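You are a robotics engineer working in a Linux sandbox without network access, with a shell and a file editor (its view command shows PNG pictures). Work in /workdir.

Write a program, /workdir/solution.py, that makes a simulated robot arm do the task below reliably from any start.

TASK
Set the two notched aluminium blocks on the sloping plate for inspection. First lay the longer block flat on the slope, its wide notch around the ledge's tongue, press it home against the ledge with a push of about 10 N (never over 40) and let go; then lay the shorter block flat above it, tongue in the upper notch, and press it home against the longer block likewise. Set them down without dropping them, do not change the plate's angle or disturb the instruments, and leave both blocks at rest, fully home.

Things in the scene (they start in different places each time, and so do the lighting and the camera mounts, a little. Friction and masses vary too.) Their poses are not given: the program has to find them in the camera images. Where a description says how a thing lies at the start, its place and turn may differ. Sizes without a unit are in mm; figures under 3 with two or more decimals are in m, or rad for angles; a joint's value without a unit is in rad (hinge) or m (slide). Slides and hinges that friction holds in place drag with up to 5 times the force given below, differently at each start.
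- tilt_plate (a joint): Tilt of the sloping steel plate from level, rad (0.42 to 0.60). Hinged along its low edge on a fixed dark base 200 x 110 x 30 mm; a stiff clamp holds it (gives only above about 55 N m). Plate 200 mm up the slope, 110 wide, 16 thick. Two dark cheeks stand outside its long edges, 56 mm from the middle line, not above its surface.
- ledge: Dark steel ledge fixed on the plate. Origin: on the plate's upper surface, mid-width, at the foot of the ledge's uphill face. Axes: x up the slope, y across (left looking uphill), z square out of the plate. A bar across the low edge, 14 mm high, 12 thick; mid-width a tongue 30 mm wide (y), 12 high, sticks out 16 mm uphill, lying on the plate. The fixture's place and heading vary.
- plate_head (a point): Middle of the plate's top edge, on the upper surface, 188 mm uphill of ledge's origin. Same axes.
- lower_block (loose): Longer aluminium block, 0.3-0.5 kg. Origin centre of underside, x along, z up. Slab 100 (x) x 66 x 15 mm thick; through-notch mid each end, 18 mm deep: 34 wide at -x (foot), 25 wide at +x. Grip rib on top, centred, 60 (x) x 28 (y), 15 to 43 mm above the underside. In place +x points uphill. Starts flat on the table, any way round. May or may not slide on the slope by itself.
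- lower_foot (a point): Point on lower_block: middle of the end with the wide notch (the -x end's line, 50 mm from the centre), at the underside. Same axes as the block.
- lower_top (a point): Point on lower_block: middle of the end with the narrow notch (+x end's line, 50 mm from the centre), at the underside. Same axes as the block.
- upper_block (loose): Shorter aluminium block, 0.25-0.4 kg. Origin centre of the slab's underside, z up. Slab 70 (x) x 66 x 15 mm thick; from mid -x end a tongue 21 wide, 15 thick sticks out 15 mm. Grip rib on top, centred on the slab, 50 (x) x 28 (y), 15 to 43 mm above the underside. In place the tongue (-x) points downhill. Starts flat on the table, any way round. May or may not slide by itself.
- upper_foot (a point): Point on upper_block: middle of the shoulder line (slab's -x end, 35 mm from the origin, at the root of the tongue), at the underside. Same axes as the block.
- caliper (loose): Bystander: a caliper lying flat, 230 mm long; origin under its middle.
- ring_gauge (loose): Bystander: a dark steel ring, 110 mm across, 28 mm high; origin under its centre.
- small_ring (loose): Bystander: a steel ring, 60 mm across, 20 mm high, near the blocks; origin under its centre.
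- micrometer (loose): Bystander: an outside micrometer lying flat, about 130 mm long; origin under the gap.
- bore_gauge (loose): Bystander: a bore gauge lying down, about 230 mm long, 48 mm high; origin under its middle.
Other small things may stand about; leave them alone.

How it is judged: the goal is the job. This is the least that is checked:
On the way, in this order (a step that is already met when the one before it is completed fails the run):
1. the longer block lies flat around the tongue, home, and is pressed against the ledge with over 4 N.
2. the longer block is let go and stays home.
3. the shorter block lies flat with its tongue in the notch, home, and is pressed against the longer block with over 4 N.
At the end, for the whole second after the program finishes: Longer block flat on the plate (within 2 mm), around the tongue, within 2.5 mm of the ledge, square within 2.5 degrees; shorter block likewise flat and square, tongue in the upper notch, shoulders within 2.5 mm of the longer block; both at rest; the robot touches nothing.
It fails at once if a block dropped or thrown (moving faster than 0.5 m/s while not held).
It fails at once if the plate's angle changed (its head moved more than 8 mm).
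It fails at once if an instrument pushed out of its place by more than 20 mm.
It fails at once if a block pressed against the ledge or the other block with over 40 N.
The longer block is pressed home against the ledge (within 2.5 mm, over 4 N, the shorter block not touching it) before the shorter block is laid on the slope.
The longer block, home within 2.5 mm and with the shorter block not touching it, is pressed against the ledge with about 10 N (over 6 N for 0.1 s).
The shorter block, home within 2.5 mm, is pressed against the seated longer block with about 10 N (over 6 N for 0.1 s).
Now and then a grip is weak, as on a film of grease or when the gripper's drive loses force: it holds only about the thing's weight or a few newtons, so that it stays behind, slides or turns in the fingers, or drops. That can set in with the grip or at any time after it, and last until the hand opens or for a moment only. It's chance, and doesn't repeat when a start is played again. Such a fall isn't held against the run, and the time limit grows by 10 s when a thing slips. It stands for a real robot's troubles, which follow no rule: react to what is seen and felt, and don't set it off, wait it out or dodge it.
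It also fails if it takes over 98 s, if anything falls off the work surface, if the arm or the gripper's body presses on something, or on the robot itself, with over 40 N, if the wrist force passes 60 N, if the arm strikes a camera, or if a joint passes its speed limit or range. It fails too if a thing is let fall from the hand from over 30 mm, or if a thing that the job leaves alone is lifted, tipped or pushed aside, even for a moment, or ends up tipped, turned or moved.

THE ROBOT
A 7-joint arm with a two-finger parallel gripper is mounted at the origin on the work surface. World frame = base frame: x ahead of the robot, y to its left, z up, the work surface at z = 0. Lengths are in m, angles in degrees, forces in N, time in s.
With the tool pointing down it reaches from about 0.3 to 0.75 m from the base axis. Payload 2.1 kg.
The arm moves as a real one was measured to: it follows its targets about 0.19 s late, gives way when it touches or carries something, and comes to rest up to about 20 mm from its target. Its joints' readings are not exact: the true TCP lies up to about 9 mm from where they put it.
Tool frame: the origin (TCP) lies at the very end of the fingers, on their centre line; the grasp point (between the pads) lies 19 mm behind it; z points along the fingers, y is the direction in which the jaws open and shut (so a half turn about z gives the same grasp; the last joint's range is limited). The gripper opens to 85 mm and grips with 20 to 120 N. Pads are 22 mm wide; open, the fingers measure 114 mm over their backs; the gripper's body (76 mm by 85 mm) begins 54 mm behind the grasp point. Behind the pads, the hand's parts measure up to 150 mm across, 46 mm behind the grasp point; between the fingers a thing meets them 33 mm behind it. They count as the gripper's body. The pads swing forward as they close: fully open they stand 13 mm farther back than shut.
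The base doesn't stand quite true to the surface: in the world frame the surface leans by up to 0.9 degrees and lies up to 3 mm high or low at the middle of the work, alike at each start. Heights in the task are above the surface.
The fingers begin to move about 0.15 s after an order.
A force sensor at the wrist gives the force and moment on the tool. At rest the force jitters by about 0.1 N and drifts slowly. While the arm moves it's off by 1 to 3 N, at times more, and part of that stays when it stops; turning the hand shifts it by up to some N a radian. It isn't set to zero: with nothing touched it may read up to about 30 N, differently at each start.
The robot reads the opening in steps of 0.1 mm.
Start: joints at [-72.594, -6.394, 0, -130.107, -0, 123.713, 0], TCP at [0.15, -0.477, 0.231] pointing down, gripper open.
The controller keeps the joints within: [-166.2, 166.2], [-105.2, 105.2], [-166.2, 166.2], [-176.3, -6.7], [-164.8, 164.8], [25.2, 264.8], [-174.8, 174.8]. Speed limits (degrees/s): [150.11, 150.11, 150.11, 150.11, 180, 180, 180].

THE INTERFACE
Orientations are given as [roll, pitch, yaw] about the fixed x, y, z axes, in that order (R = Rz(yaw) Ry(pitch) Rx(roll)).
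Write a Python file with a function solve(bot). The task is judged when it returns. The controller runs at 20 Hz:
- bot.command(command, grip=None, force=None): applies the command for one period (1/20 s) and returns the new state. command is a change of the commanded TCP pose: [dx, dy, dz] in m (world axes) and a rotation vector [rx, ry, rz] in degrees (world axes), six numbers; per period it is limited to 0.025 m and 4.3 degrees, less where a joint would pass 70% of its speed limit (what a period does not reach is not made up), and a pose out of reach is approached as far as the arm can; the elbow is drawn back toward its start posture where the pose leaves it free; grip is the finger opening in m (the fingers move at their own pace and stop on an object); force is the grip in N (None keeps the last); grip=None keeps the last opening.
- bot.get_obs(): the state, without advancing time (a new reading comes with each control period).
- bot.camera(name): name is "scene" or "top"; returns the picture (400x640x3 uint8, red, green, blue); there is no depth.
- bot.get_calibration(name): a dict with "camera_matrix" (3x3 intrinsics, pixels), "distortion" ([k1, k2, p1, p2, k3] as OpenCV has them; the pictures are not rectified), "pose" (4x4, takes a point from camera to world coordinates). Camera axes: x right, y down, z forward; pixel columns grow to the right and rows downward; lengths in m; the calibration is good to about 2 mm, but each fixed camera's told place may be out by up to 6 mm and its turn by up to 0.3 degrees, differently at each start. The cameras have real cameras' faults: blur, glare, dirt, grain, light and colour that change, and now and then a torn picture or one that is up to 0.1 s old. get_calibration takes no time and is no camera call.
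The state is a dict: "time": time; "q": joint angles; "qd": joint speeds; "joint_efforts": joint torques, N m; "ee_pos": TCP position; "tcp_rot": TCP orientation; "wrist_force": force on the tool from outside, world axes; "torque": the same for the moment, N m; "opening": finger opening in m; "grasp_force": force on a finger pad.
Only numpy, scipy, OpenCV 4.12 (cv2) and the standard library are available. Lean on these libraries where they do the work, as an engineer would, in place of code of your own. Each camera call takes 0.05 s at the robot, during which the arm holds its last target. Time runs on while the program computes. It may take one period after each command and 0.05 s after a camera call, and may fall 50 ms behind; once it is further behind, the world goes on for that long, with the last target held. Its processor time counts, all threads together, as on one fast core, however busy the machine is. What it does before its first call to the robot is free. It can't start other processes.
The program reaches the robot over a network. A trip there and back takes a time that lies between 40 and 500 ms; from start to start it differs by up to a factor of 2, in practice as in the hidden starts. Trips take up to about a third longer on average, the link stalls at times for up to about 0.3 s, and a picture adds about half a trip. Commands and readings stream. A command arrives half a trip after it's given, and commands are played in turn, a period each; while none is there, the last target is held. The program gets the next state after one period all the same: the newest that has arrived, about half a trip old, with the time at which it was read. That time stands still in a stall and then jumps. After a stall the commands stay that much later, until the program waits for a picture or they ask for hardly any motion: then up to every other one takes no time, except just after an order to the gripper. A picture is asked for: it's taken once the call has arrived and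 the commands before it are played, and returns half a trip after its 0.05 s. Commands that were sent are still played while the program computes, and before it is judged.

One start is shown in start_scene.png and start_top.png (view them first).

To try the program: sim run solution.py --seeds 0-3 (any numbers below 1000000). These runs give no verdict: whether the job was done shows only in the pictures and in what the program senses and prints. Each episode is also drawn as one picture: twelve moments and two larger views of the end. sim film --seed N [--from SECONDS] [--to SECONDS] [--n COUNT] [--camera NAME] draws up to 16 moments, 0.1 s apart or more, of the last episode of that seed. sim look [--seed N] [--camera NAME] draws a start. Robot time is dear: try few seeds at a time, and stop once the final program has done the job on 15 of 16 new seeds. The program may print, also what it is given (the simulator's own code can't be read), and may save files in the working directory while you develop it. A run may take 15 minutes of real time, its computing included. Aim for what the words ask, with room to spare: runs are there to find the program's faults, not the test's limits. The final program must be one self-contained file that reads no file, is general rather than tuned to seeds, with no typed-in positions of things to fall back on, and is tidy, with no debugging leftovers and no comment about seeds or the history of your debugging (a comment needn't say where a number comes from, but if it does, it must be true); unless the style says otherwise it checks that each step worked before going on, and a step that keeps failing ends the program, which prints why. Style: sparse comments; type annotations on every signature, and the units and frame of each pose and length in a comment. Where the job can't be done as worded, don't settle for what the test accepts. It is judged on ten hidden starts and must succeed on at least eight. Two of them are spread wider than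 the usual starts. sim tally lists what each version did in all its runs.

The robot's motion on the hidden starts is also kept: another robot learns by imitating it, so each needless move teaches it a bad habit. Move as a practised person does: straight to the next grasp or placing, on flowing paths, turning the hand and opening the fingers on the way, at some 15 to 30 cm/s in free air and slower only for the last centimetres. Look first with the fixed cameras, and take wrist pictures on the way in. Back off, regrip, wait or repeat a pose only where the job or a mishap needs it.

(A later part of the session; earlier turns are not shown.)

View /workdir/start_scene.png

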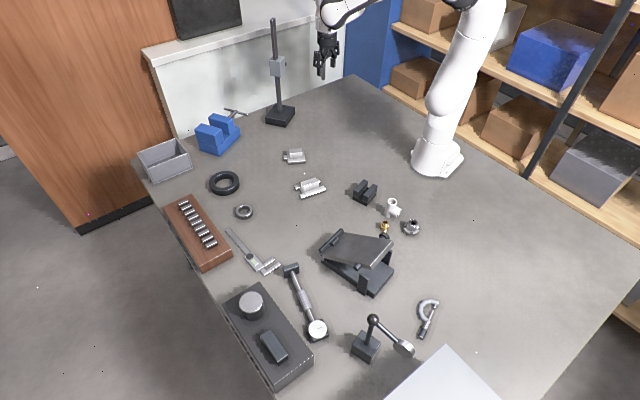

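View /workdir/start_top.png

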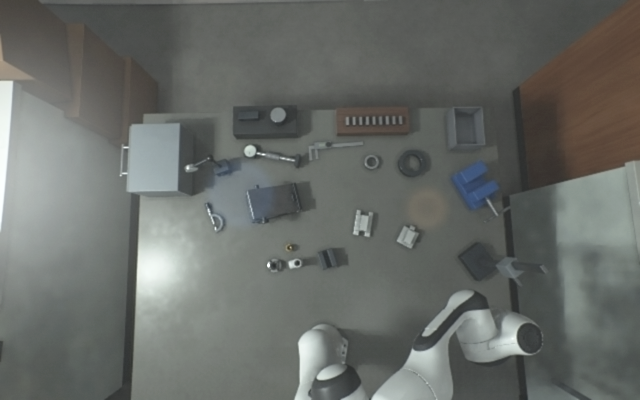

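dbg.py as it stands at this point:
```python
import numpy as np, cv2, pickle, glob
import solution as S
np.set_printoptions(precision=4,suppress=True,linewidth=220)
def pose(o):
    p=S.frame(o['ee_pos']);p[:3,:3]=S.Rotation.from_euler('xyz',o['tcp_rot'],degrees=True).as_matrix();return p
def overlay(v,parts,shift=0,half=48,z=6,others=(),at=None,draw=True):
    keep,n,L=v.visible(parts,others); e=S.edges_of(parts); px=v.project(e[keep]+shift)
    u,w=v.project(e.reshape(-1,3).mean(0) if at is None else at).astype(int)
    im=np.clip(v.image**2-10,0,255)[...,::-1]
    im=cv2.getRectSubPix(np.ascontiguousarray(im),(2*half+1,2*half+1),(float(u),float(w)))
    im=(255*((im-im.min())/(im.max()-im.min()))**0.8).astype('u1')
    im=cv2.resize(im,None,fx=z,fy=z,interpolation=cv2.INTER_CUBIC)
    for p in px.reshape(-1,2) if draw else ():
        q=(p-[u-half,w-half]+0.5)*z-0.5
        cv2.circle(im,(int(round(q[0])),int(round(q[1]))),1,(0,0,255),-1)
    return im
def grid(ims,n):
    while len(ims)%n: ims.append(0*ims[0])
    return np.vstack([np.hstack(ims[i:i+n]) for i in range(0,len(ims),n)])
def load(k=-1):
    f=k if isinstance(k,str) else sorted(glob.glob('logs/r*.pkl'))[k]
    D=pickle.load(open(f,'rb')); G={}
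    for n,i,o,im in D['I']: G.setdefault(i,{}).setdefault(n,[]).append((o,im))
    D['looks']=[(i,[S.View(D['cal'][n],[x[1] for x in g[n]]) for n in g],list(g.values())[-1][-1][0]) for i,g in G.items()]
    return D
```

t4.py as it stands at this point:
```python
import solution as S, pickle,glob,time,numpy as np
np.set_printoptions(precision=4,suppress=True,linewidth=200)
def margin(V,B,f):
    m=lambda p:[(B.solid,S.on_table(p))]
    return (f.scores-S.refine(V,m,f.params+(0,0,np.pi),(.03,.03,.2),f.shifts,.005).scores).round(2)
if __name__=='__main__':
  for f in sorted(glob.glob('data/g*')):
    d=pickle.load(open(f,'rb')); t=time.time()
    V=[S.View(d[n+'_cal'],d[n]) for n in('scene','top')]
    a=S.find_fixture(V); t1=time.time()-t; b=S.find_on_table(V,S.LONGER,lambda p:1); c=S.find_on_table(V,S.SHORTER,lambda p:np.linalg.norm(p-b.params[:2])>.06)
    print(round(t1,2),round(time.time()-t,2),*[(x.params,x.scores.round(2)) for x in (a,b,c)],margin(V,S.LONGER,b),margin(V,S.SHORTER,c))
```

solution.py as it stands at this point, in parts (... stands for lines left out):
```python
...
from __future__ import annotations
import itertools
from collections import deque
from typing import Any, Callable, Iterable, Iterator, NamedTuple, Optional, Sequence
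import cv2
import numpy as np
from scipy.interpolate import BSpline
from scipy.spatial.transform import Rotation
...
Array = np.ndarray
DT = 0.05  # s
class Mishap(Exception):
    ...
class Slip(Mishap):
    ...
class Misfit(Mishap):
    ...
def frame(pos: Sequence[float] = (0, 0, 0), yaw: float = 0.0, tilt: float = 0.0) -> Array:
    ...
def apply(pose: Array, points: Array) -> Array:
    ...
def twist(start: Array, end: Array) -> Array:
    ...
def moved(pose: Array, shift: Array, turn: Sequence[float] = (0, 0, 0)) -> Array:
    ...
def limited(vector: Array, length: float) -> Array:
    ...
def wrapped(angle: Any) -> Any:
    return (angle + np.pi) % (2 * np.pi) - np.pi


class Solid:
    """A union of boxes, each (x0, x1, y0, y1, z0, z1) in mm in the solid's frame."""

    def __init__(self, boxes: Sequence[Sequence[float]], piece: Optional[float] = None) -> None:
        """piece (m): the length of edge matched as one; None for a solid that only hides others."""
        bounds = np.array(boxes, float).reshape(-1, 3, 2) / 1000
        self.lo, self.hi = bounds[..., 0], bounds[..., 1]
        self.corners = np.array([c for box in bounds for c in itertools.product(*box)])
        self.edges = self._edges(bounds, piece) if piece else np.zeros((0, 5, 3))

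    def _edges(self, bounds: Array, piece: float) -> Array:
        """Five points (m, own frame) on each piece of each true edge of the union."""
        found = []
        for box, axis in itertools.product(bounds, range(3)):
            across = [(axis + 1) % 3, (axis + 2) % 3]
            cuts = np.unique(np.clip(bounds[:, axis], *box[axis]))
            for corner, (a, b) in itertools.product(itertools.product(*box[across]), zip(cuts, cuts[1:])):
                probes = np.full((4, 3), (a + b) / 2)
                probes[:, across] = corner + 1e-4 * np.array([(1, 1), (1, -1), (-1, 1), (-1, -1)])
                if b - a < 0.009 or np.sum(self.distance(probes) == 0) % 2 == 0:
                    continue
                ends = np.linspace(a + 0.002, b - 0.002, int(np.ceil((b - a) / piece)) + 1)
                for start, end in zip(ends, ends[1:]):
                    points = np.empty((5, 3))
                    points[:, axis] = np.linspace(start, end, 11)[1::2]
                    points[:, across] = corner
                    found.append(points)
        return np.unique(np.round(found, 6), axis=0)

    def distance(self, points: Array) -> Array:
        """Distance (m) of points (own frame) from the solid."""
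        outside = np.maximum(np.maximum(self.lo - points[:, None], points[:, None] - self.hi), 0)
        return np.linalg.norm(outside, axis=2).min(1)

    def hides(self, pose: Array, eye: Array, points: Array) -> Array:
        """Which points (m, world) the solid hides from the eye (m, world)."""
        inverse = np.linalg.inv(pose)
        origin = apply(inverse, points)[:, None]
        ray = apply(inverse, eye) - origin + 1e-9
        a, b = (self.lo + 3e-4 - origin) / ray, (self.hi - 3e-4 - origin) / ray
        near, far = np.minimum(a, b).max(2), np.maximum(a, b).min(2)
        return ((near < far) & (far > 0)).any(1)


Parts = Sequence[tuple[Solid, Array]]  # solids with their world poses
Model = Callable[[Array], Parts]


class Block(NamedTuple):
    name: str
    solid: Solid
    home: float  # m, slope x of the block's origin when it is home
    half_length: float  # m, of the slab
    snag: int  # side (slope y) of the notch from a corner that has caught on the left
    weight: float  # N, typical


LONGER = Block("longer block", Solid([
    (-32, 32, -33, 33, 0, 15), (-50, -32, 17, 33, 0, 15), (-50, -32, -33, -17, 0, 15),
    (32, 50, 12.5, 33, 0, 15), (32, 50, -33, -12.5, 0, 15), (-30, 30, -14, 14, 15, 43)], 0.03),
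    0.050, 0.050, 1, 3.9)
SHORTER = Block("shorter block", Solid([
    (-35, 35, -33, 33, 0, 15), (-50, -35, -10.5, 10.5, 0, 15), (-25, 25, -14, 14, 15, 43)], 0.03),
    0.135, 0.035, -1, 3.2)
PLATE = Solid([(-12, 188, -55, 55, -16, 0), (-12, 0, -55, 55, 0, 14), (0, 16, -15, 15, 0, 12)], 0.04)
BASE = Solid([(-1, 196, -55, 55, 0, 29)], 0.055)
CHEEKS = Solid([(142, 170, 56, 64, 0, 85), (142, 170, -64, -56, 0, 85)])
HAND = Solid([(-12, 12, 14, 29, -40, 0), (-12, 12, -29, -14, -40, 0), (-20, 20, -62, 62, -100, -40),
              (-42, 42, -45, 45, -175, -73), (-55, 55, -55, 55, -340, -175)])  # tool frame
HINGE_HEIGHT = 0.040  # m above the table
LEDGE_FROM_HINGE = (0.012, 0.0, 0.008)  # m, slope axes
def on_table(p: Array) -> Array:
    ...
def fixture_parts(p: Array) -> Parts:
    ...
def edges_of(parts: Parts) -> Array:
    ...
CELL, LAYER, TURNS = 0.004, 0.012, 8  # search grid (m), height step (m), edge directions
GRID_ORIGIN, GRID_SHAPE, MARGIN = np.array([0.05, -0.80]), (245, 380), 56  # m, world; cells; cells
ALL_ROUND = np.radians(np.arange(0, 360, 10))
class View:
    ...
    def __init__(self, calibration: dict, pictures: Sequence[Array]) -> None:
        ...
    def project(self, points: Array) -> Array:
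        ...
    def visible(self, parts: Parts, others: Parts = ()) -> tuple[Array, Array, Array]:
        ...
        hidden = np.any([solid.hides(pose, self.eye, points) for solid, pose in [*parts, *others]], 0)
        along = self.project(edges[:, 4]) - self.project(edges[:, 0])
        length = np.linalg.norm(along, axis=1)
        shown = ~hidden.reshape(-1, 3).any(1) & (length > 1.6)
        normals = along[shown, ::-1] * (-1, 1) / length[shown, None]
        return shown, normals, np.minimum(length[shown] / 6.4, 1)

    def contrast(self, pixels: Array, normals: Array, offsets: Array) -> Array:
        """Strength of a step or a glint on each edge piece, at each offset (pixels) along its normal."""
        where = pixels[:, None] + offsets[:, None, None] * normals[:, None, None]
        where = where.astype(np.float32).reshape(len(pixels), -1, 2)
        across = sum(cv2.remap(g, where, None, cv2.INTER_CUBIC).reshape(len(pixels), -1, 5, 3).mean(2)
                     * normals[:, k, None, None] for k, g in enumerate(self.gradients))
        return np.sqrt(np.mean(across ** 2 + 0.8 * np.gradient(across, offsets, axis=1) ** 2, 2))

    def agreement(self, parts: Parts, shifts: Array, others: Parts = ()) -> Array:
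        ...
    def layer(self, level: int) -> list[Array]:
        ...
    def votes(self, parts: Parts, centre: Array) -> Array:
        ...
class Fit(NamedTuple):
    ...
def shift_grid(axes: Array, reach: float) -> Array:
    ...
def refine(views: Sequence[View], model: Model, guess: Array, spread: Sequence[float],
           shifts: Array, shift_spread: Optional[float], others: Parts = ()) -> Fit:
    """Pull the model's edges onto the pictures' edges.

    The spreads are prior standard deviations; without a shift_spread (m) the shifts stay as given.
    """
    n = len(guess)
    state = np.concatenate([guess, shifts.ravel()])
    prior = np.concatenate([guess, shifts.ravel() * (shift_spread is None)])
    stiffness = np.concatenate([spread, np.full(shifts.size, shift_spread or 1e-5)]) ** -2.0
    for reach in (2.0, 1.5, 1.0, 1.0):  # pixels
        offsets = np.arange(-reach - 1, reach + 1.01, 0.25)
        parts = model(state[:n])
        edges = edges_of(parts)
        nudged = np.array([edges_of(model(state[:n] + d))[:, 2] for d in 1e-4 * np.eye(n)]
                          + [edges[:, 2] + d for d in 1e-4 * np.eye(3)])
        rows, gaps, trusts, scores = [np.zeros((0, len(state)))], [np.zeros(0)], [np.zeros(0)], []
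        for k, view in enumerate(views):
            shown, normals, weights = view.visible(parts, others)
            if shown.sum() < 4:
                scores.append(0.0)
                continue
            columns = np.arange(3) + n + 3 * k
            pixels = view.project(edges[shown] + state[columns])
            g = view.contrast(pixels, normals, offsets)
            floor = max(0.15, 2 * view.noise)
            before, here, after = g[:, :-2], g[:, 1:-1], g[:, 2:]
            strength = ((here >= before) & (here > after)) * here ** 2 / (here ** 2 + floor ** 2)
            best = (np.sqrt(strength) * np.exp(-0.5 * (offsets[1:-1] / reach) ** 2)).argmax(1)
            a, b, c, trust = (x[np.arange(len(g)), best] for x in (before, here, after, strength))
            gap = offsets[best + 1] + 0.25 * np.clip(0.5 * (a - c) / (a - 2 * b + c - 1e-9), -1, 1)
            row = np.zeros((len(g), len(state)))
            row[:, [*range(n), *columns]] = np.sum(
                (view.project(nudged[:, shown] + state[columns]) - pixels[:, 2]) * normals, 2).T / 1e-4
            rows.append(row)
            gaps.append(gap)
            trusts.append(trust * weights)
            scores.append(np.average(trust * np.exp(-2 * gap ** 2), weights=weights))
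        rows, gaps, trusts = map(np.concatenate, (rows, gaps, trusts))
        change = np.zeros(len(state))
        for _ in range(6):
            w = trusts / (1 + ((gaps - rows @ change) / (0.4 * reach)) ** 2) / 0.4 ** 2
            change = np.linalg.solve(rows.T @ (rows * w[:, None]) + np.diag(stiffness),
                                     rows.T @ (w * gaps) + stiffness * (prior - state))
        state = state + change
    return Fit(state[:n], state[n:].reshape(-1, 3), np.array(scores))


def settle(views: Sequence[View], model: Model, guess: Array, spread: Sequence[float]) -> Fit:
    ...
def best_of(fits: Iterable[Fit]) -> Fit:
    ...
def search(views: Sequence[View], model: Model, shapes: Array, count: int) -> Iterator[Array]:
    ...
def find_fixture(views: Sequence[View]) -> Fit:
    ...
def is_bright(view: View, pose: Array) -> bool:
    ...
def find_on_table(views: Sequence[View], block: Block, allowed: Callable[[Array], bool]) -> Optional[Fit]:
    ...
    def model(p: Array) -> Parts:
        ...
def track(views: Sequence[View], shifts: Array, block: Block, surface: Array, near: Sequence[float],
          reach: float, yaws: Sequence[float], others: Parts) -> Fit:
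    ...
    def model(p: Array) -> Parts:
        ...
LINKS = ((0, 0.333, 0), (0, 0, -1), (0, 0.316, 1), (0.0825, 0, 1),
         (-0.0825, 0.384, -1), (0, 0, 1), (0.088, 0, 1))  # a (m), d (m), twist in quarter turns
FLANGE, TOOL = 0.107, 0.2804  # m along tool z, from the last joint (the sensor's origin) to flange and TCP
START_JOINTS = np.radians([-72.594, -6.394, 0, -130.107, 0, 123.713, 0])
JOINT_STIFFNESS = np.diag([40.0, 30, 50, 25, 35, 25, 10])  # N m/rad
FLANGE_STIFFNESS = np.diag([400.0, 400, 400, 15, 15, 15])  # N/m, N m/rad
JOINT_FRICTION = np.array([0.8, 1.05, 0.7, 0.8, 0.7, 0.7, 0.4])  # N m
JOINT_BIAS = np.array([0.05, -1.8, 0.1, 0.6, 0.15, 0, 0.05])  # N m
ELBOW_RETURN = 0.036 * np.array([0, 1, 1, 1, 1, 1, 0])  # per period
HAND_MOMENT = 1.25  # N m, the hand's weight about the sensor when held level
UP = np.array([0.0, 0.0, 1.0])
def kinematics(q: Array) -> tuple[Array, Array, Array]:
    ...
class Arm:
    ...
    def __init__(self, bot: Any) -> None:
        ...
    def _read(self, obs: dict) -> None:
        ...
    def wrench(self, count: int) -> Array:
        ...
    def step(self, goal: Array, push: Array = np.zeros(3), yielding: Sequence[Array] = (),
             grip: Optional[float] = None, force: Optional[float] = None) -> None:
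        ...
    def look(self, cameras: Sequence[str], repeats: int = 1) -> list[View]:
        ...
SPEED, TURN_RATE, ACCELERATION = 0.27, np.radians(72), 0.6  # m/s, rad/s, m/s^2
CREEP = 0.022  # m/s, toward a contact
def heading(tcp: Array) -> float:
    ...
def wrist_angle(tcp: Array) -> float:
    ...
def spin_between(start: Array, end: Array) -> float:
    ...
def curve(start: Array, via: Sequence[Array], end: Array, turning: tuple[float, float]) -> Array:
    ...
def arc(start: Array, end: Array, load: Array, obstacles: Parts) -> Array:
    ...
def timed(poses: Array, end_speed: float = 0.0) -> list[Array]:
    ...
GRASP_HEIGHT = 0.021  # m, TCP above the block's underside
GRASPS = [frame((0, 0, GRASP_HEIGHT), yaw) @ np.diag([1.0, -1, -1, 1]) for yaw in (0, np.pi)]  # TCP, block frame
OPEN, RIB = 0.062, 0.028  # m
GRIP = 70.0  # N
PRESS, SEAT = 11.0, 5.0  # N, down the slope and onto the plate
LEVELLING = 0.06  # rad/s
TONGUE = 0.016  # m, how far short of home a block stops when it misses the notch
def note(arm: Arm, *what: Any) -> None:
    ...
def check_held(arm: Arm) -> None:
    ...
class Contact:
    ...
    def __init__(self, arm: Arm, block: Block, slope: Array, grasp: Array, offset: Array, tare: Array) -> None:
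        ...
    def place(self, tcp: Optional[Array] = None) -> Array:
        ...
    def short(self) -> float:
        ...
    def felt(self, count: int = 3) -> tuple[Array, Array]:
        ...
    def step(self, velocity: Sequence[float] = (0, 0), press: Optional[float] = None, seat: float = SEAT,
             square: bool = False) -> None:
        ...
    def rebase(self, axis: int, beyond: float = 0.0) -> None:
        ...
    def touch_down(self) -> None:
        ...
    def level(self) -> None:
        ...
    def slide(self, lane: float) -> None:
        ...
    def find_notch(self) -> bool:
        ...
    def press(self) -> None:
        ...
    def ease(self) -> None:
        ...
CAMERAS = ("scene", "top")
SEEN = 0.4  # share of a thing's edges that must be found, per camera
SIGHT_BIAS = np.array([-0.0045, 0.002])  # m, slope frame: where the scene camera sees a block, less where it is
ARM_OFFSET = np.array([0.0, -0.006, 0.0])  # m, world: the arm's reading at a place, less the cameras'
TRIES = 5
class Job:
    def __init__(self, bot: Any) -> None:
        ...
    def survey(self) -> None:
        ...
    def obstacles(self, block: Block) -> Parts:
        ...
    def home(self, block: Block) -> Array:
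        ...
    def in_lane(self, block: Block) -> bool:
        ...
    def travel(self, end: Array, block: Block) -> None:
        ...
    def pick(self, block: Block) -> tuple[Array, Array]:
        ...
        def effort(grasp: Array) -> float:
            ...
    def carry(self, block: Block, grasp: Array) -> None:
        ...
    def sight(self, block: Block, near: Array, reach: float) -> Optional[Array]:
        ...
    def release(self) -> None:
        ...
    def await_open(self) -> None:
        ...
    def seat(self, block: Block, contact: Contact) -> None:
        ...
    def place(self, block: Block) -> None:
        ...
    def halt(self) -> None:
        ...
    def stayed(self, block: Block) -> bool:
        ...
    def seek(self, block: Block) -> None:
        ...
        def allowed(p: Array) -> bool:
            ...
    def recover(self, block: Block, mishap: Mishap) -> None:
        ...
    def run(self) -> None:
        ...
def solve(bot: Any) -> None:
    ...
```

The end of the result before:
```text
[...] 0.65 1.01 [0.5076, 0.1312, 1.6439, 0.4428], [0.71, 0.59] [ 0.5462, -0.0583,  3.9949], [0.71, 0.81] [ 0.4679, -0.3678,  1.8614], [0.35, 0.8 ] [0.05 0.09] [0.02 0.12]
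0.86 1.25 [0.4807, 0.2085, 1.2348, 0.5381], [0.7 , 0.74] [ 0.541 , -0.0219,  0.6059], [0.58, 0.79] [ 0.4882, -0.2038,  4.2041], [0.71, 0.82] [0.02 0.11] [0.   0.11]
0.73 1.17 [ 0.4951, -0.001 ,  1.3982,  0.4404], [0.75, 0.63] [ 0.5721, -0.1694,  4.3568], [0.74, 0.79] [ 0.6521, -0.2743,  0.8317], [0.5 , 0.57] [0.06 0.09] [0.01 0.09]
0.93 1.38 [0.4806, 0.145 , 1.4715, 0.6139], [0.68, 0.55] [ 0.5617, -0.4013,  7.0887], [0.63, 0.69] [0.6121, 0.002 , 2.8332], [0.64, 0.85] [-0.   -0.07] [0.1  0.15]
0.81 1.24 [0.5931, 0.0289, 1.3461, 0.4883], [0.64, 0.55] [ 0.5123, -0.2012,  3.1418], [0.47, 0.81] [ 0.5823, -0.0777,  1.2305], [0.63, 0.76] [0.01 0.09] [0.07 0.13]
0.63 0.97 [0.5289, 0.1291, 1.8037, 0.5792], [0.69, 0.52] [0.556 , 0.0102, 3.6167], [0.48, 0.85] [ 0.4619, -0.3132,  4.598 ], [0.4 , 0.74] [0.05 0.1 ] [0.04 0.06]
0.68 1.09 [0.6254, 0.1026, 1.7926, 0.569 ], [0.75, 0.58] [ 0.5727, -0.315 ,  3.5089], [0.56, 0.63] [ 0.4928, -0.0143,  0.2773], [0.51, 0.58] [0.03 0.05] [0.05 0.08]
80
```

```bash
cd /workdir; python3 - <<'E'
s=open('solution.py').read()
def rep(a,b):
    global s
    assert s.count(a)==1,a
    s=s.replace(a,b)
rep('''piece: Optional[float] = None) -> None:
        """piece (m): the length of edge matched as one; None for a solid that only hides others."""
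''','''piece: Optional[float] = None, glint: float = 0.0) -> None:
        """piece (m): the length of edge matched as one; None for a solid that only hides others.

        glint: how much a bright line counts as one of its edges, beside a step in brightness.
        """
        self.glint = glint
''')
rep("normals: Array, offsets: Array) -> Array:","normals: Array, offsets: Array, glint: float) -> Array:")
rep("+ 0.8 * np.gradient","+ glint * np.gradient")
rep("view.contrast(pixels, normals, offsets)","view.contrast(pixels, normals, offsets, parts[0][0].glint)")
rep("(0, 16, -15, 15, 0, 12)], 0.04)","(0, 16, -15, 15, 0, 12)], 0.04, 0.8)")
open('solution.py','w').write(s)
E
cat > t7.py <<'E'
from dbg import *
from t4 import margin
d0=pickle.load(open('data/g01_2003.pkl','rb'))
def strip(v,B,f,k):
    P=S.on_table(f.params)
    def I(xs,ys):
        pts=np.array([(x,y,15) for x in xs for y in ys])/1e3
        return cv2.remap(v.image,v.project(S.apply(P,pts)+f.shifts[k]).astype('f4')[None],None,cv2.INTER_CUBIC).mean()
    if B is S.LONGER:
        r=[]
        for sg in(1,-1):
            xs=sg*np.array([39,42,45]); hi,lo=I(xs,[-26,-24,24,26]),I(xs,[-4,0,4]); r.append((I(xs,[-16,-14.7,-13.5,13.5,14.7,16])-lo)/(hi-lo))
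        return r[0]-r[1]
    ys=[-4,0,4]; return (I([-42,-44,-46],ys)-I([42,44,46],ys))/(I([-15,0,15],[-22,22,0])-I([-20,0,20],[-48,48]))
ims=[];fx=[]
items=[(f[5:8],pickle.load(open(f,'rb'))) for f in sorted(glob.glob('data/g*'))]+[(str(s),dict(d0,top=[cv2.imread('looks/%d_top.png'%s)[...,::-1]],scene=[cv2.imread('looks/%d_scene.png'%s)[...,::-1]])) for s in range(100,140)]
for nm,d in items:
    V=[S.View(d[n+'_cal'],d[n]) for n in('scene','top')]; W=V if nm[0]=='g' else V[1:]
    b=S.find_on_table(W,S.LONGER,lambda p:1); c=S.find_on_table(W,S.SHORTER,lambda p:np.linalg.norm(p-b.params[:2])>.06)
    a=S.find_fixture(V if nm[0]=='g' else V[:1])
    print(nm,b.params.round(2),b.scores.round(2),margin(W,S.LONGER,b),'%.2f'%strip(V[1],S.LONGER,b,-1),'|',c.params.round(2),c.scores.round(2),margin(W,S.SHORTER,c),'%.2f'%strip(V[1],S.SHORTER,c,-1),'|',a.params.round(2),a.scores.round(2))
    if nm[0]!='g':
        for B,f in((S.LONGER,b),(S.SHORTER,c)): ims.append(overlay(V[1],[(B.solid,S.on_table(f.params))],f.shifts[-1],half=22,z=4))
        fx.append(overlay(V[0],S.fixture_parts(a.params),a.shifts[0],half=56,z=2))
cv2.imwrite('z1.png',grid(ims,10));cv2.imwrite('z2.png',grid(fx,8))
E
OMP_NUM_THREADS=1 python3 t7.py
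```

View /workdir/z1.png

View /workdir/z2.png

```text
g00 [ 0.53 -0.07  0.17] [0.69 0.8 ] [0.07 0.08] 0.58 | [ 0.6  -0.36  4.34] [0.78 0.71] [0.01 0.08] 1.24 | [0.5  0.18 1.18 0.59] [0.62 0.59]
g01 [ 0.54 -0.24  6.06] [0.6  0.68] [0.04 0.08] 0.66 | [ 0.59 -0.08  0.44] [0.73 0.74] [0.11 0.1 ] 1.51 | [0.64 0.05 1.93 0.49] [0.66 0.59]
g02 [ 0.57 -0.19  0.27] [0.79 0.78] [0.07 0.07] 0.83 | [ 0.57 -0.04  0.28] [0.86 0.76] [0.1  0.07] 1.89 | [0.5  0.11 1.24 0.55] [0.65 0.61]
g03 [ 0.55 -0.06  4.01] [0.62 0.74] [0.03 0.09] 0.71 | [ 0.47 -0.37  1.87] [0.47 0.73] [0.1  0.11] 1.07 | [0.51 0.13 1.64 0.44] [0.71 0.59]
g04 [ 0.54 -0.02  0.6 ] [0.57 0.75] [0.02 0.1 ] 0.63 | [ 0.49 -0.2   4.21] [0.78 0.76] [0.   0.13] 1.25 | [0.48 0.21 1.23 0.54] [0.7  0.74]
g05 [ 0.57 -0.17  4.34] [0.73 0.72] [0.03 0.08] 0.78 | [ 0.65 -0.27  0.84] [0.7  0.64] [0.07 0.08] 0.99 | [ 0.5  -0.    1.4   0.44] [0.75 0.63]
g06 [ 0.56 -0.4   3.92] [0.55 0.72] [-0.01  0.06] 0.65 | [0.61 0.   2.82] [0.67 0.8 ] [0.09 0.13] 0.91 | [0.48 0.15 1.47 0.61] [0.68 0.55]
g07 [ 0.51 -0.2   3.14] [0.69 0.77] [0.04 0.08] 0.60 | [ 0.58 -0.08  1.23] [0.77 0.72] [0.1  0.09] 1.22 | [0.59 0.03 1.35 0.49] [0.64 0.55]
g08 [0.56 0.01 3.62] [0.47 0.82] [-0.    0.11] 0.56 | [ 0.46 -0.31  4.61] [0.41 0.79] [0.03 0.08] 0.93 | [0.53 0.13 1.8  0.58] [0.69 0.52]
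g09 [ 0.57 -0.32  3.51] [0.78 0.67] [0.04 0.03] 0.34 | [ 0.49 -0.02  0.31] [0.7  0.58] [0.1  0.11] 1.24 | [0.63 0.1  1.79 0.57] [0.75 0.58]
100 [ 0.59 -0.28  1.77] [0.67] [0.05] 0.69 | [ 0.55 -0.05  5.62] [0.73] [0.05] 2.49 | [ 0.29 -0.57  4.22  0.39] [0.5]
101 [ 0.39 -0.28  0.95] [0.68] [0.08] 0.60 | [ 0.48 -0.2   5.13] [0.78] [0.12] 1.02 | [0.65 0.03 1.59 0.54] [0.43]
102 [ 0.4  -0.38  0.51] [0.61] [0.06] 0.77 | [ 0.44 -0.1   2.37] [0.75] [0.11] 1.70 | [0.59 0.07 1.41 0.55] [0.53]
103 [ 0.53 -0.15 -0.05] [0.76] [0.09] 0.69 | [ 0.4  -0.21  2.34] [0.76] [0.09] 1.33 | [ 0.48 -0.    1.86  0.58] [0.67]
104 [ 0.52 -0.13  3.9 ] [0.74] [0.07] 0.48 | [ 0.58 -0.3   5.85] [0.77] [0.1] 1.48 | [0.51 0.07 1.24 0.5 ] [0.56]
105 [ 0.49 -0.17  1.83] [0.8] [0.08] 0.76 | [ 0.37 -0.37  2.14] [0.76] [0.13] 1.27 | [0.48 0.12 1.5  0.56] [0.52]
106 [ 0.49 -0.22  2.4 ] [0.72] [0.08] 0.67 | [ 0.54 -0.12  2.75] [0.76] [0.12] 1.38 | [0.57 0.16 1.48 0.61] [0.66]
107 [ 0.44 -0.14  0.63] [0.8] [0.1] 0.77 | [ 0.56 -0.33  5.28] [0.78] [0.07] 1.89 | [0.54 0.04 1.74 0.53] [0.65]
108 [ 0.41 -0.15  4.61] [0.85] [0.09] 0.51 | [ 0.54 -0.19  3.39] [0.72] [0.05] 1.78 | [0.5  0.14 1.4  0.49] [0.61]
109 [ 0.6  -0.28  0.67] [0.67] [0.06] 0.74 | [ 0.38 -0.15  3.14] [0.73] [0.11] 0.80 | [0.62 0.1  1.36 0.58] [0.44]
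110 [ 0.48 -0.17  4.23] [0.77] [0.1] 0.78 | [ 0.39 -0.33  0.41] [0.57] [0.11] 1.08 | [0.52 0.22 1.55 0.49] [0.69]
111 [ 0.54 -0.3   2.19] [0.73] [0.04] 0.93 | [ 0.54 -0.1   1.42] [0.76] [0.08] 2.14 | [0.44 0.11 1.63 0.61] [0.51]
112 [0.5  0.03 3.52] [0.8] [0.12] 0.70 | [ 0.52 -0.27  2.58] [0.74] [0.08] 1.90 | [0.52 0.15 1.12 0.44] [0.59]
113 [ 0.44 -0.32  0.96] [0.73] [0.05] 0.58 | [ 0.51 -0.12  3.53] [0.74] [0.13] 0.71 | [0.55 0.1  1.62 0.58] [0.58]
114 [ 0.54 -0.41  3.29] [0.66] [0.05] 0.80 | [ 0.52 -0.2   1.05] [0.69] [0.09] 0.64 | [0.56 0.05 1.73 0.55] [0.56]
115 [ 0.55 -0.19  0.71] [0.74] [0.06] 0.51 | [ 0.53 -0.39  6.09] [0.68] [0.1] 1.20 | [0.55 0.14 1.83 0.49] [0.61]
116 [ 0.58 -0.1   4.69] [0.74] [0.08] 0.61 | [ 0.51 -0.35  4.17] [0.72] [0.1] 1.25 | [0.55 0.01 1.91 0.57] [0.61]
117 [ 0.58 -0.23  4.78] [0.71] [0.08] 0.58 | [ 0.43 -0.06  3.96] [0.76] [0.09] 1.31 | [0.56 0.09 1.42 0.54] [0.6]
118 [ 0.44 -0.23  5.32] [0.73] [0.08] 0.60 | [ 0.55 -0.31  0.81] [0.79] [0.08] 1.10 | [0.48 0.05 1.3  0.55] [0.56]
119 [ 0.5  -0.36  1.04] [0.71] [0.07] 0.61 | [ 0.46 -0.21  5.89] [0.73] [0.11] 1.40 | [0.47 0.24 1.23 0.6 ] [0.59]
120 [ 0.53 -0.26  0.92] [0.73] [0.08] 0.67 | [ 0.6  -0.02  2.62] [0.82] [0.07] 1.45 | [0.47 0.07 1.69 0.56] [0.69]
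121 [ 0.53 -0.01  3.14] [0.8] [0.12] 0.56 | [ 0.39 -0.32  1.34] [0.82] [0.13] 1.18 | [0.48 0.22 1.55 0.59] [0.63]
122 [ 0.58 -0.34  1.74] [0.73] [0.05] 0.84 | [ 0.44 -0.19  3.25] [0.71] [0.1] 1.83 | [0.62 0.1  1.29 0.58] [0.5]
123 [ 0.58 -0.13  3.76] [0.66] [0.06] 0.55 | [ 0.49 -0.31  5.32] [0.69] [0.07] 1.55 | [0.44 0.06 1.34 0.47] [0.55]
124 [ 0.5  -0.21  3.04] [0.69] [0.07] 0.63 | [ 0.62 -0.06  5.59] [0.69] [0.09] 1.31 | [0.5  0.04 1.77 0.58] [0.61]
125 [ 0.59 -0.36  6.13] [0.64] [0.05] 0.72 | [ 0.59 -0.21  2.76] [0.74] [0.13] 1.67 | [0.52 0.03 1.3  0.47] [0.56]
126 [ 0.56 -0.3   5.35] [0.61] [0.07] 0.60 | [ 0.51 -0.06  5.03] [0.75] [0.14] 1.46 | [0.53 0.08 1.89 0.47] [0.7]
127 [ 0.52 -0.05  4.55] [0.86] [0.09] 0.60 | [ 0.52 -0.28  3.35] [0.7] [0.08] 2.64 | [0.5  0.14 1.89 0.52] [0.55]
128 [ 0.57 -0.09 -0.08] [0.77] [0.1] 0.52 | [ 0.52 -0.21  1.23] [0.77] [0.12] 1.11 | [0.44 0.14 1.44 0.44] [0.45]
129 [ 0.64 -0.15  3.04] [0.77] [0.06] 0.68 | [ 0.53 -0.29  4.22] [0.7] [0.1] 0.72 | [0.58 0.03 1.89 0.57] [0.53]
130 [ 0.48 -0.36  0.49] [0.73] [0.06] 0.71 | [ 0.51 -0.18  5.75] [0.72] [0.09] 1.43 | [ 0.62 -0.01  1.47  0.58] [0.59]
131 [ 0.65 -0.01  1.54] [0.8] [0.08] 0.61 | [ 0.59 -0.36  1.  ] [0.66] [0.08] 1.22 | [0.46 0.1  1.32 0.45] [0.52]
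132 [ 0.52 -0.31  4.32] [0.72] [0.07] 0.51 | [ 0.6  -0.04  3.61] [0.76] [0.11] 1.49 | [0.55 0.09 1.86 0.61] [0.56]
133 [ 0.45 -0.37  2.07] [0.75] [0.06] 0.69 | [ 0.45 -0.16  2.45] [0.83] [0.09] 1.16 | [0.57 0.24 1.62 0.6 ] [0.59]
134 [ 0.48 -0.19  0.92] [0.78] [0.09] 0.61 | [ 0.38 -0.34  0.25] [0.6] [0.13] 1.24 | [0.61 0.07 1.79 0.51] [0.62]
135 [ 0.53 -0.16  4.94] [0.74] [0.09] 0.68 | [0.46 0.04 5.28] [0.77] [0.12] 1.99 | [0.6  0.08 2.   0.51] [0.7]
136 [ 0.64 -0.23  3.38] [0.77] [0.07] 0.49 | [ 0.54 -0.16  3.67] [0.78] [0.1] 1.54 | [0.67 0.34 4.57 0.31] [0.42]
137 [ 0.54 -0.19  2.55] [0.71] [0.07] 0.57 | [ 0.61 -0.09  5.54] [0.79] [0.08] 1.26 | [0.53 0.06 1.65 0.54] [0.58]
138 [ 0.51 -0.19  1.48] [0.74] [0.07] 0.59 | [ 0.62 -0.04  3.91] [0.73] [0.08] 1.72 | [0.6  0.05 1.93 0.59] [0.56]
139 [ 0.53 -0.15  0.87] [0.79] [0.08] 0.46 | [ 0.66 -0.22  5.92] [0.71] [0.08] 0.72 | [0.43 0.14 1.19 0.6 ] [0.54]
```

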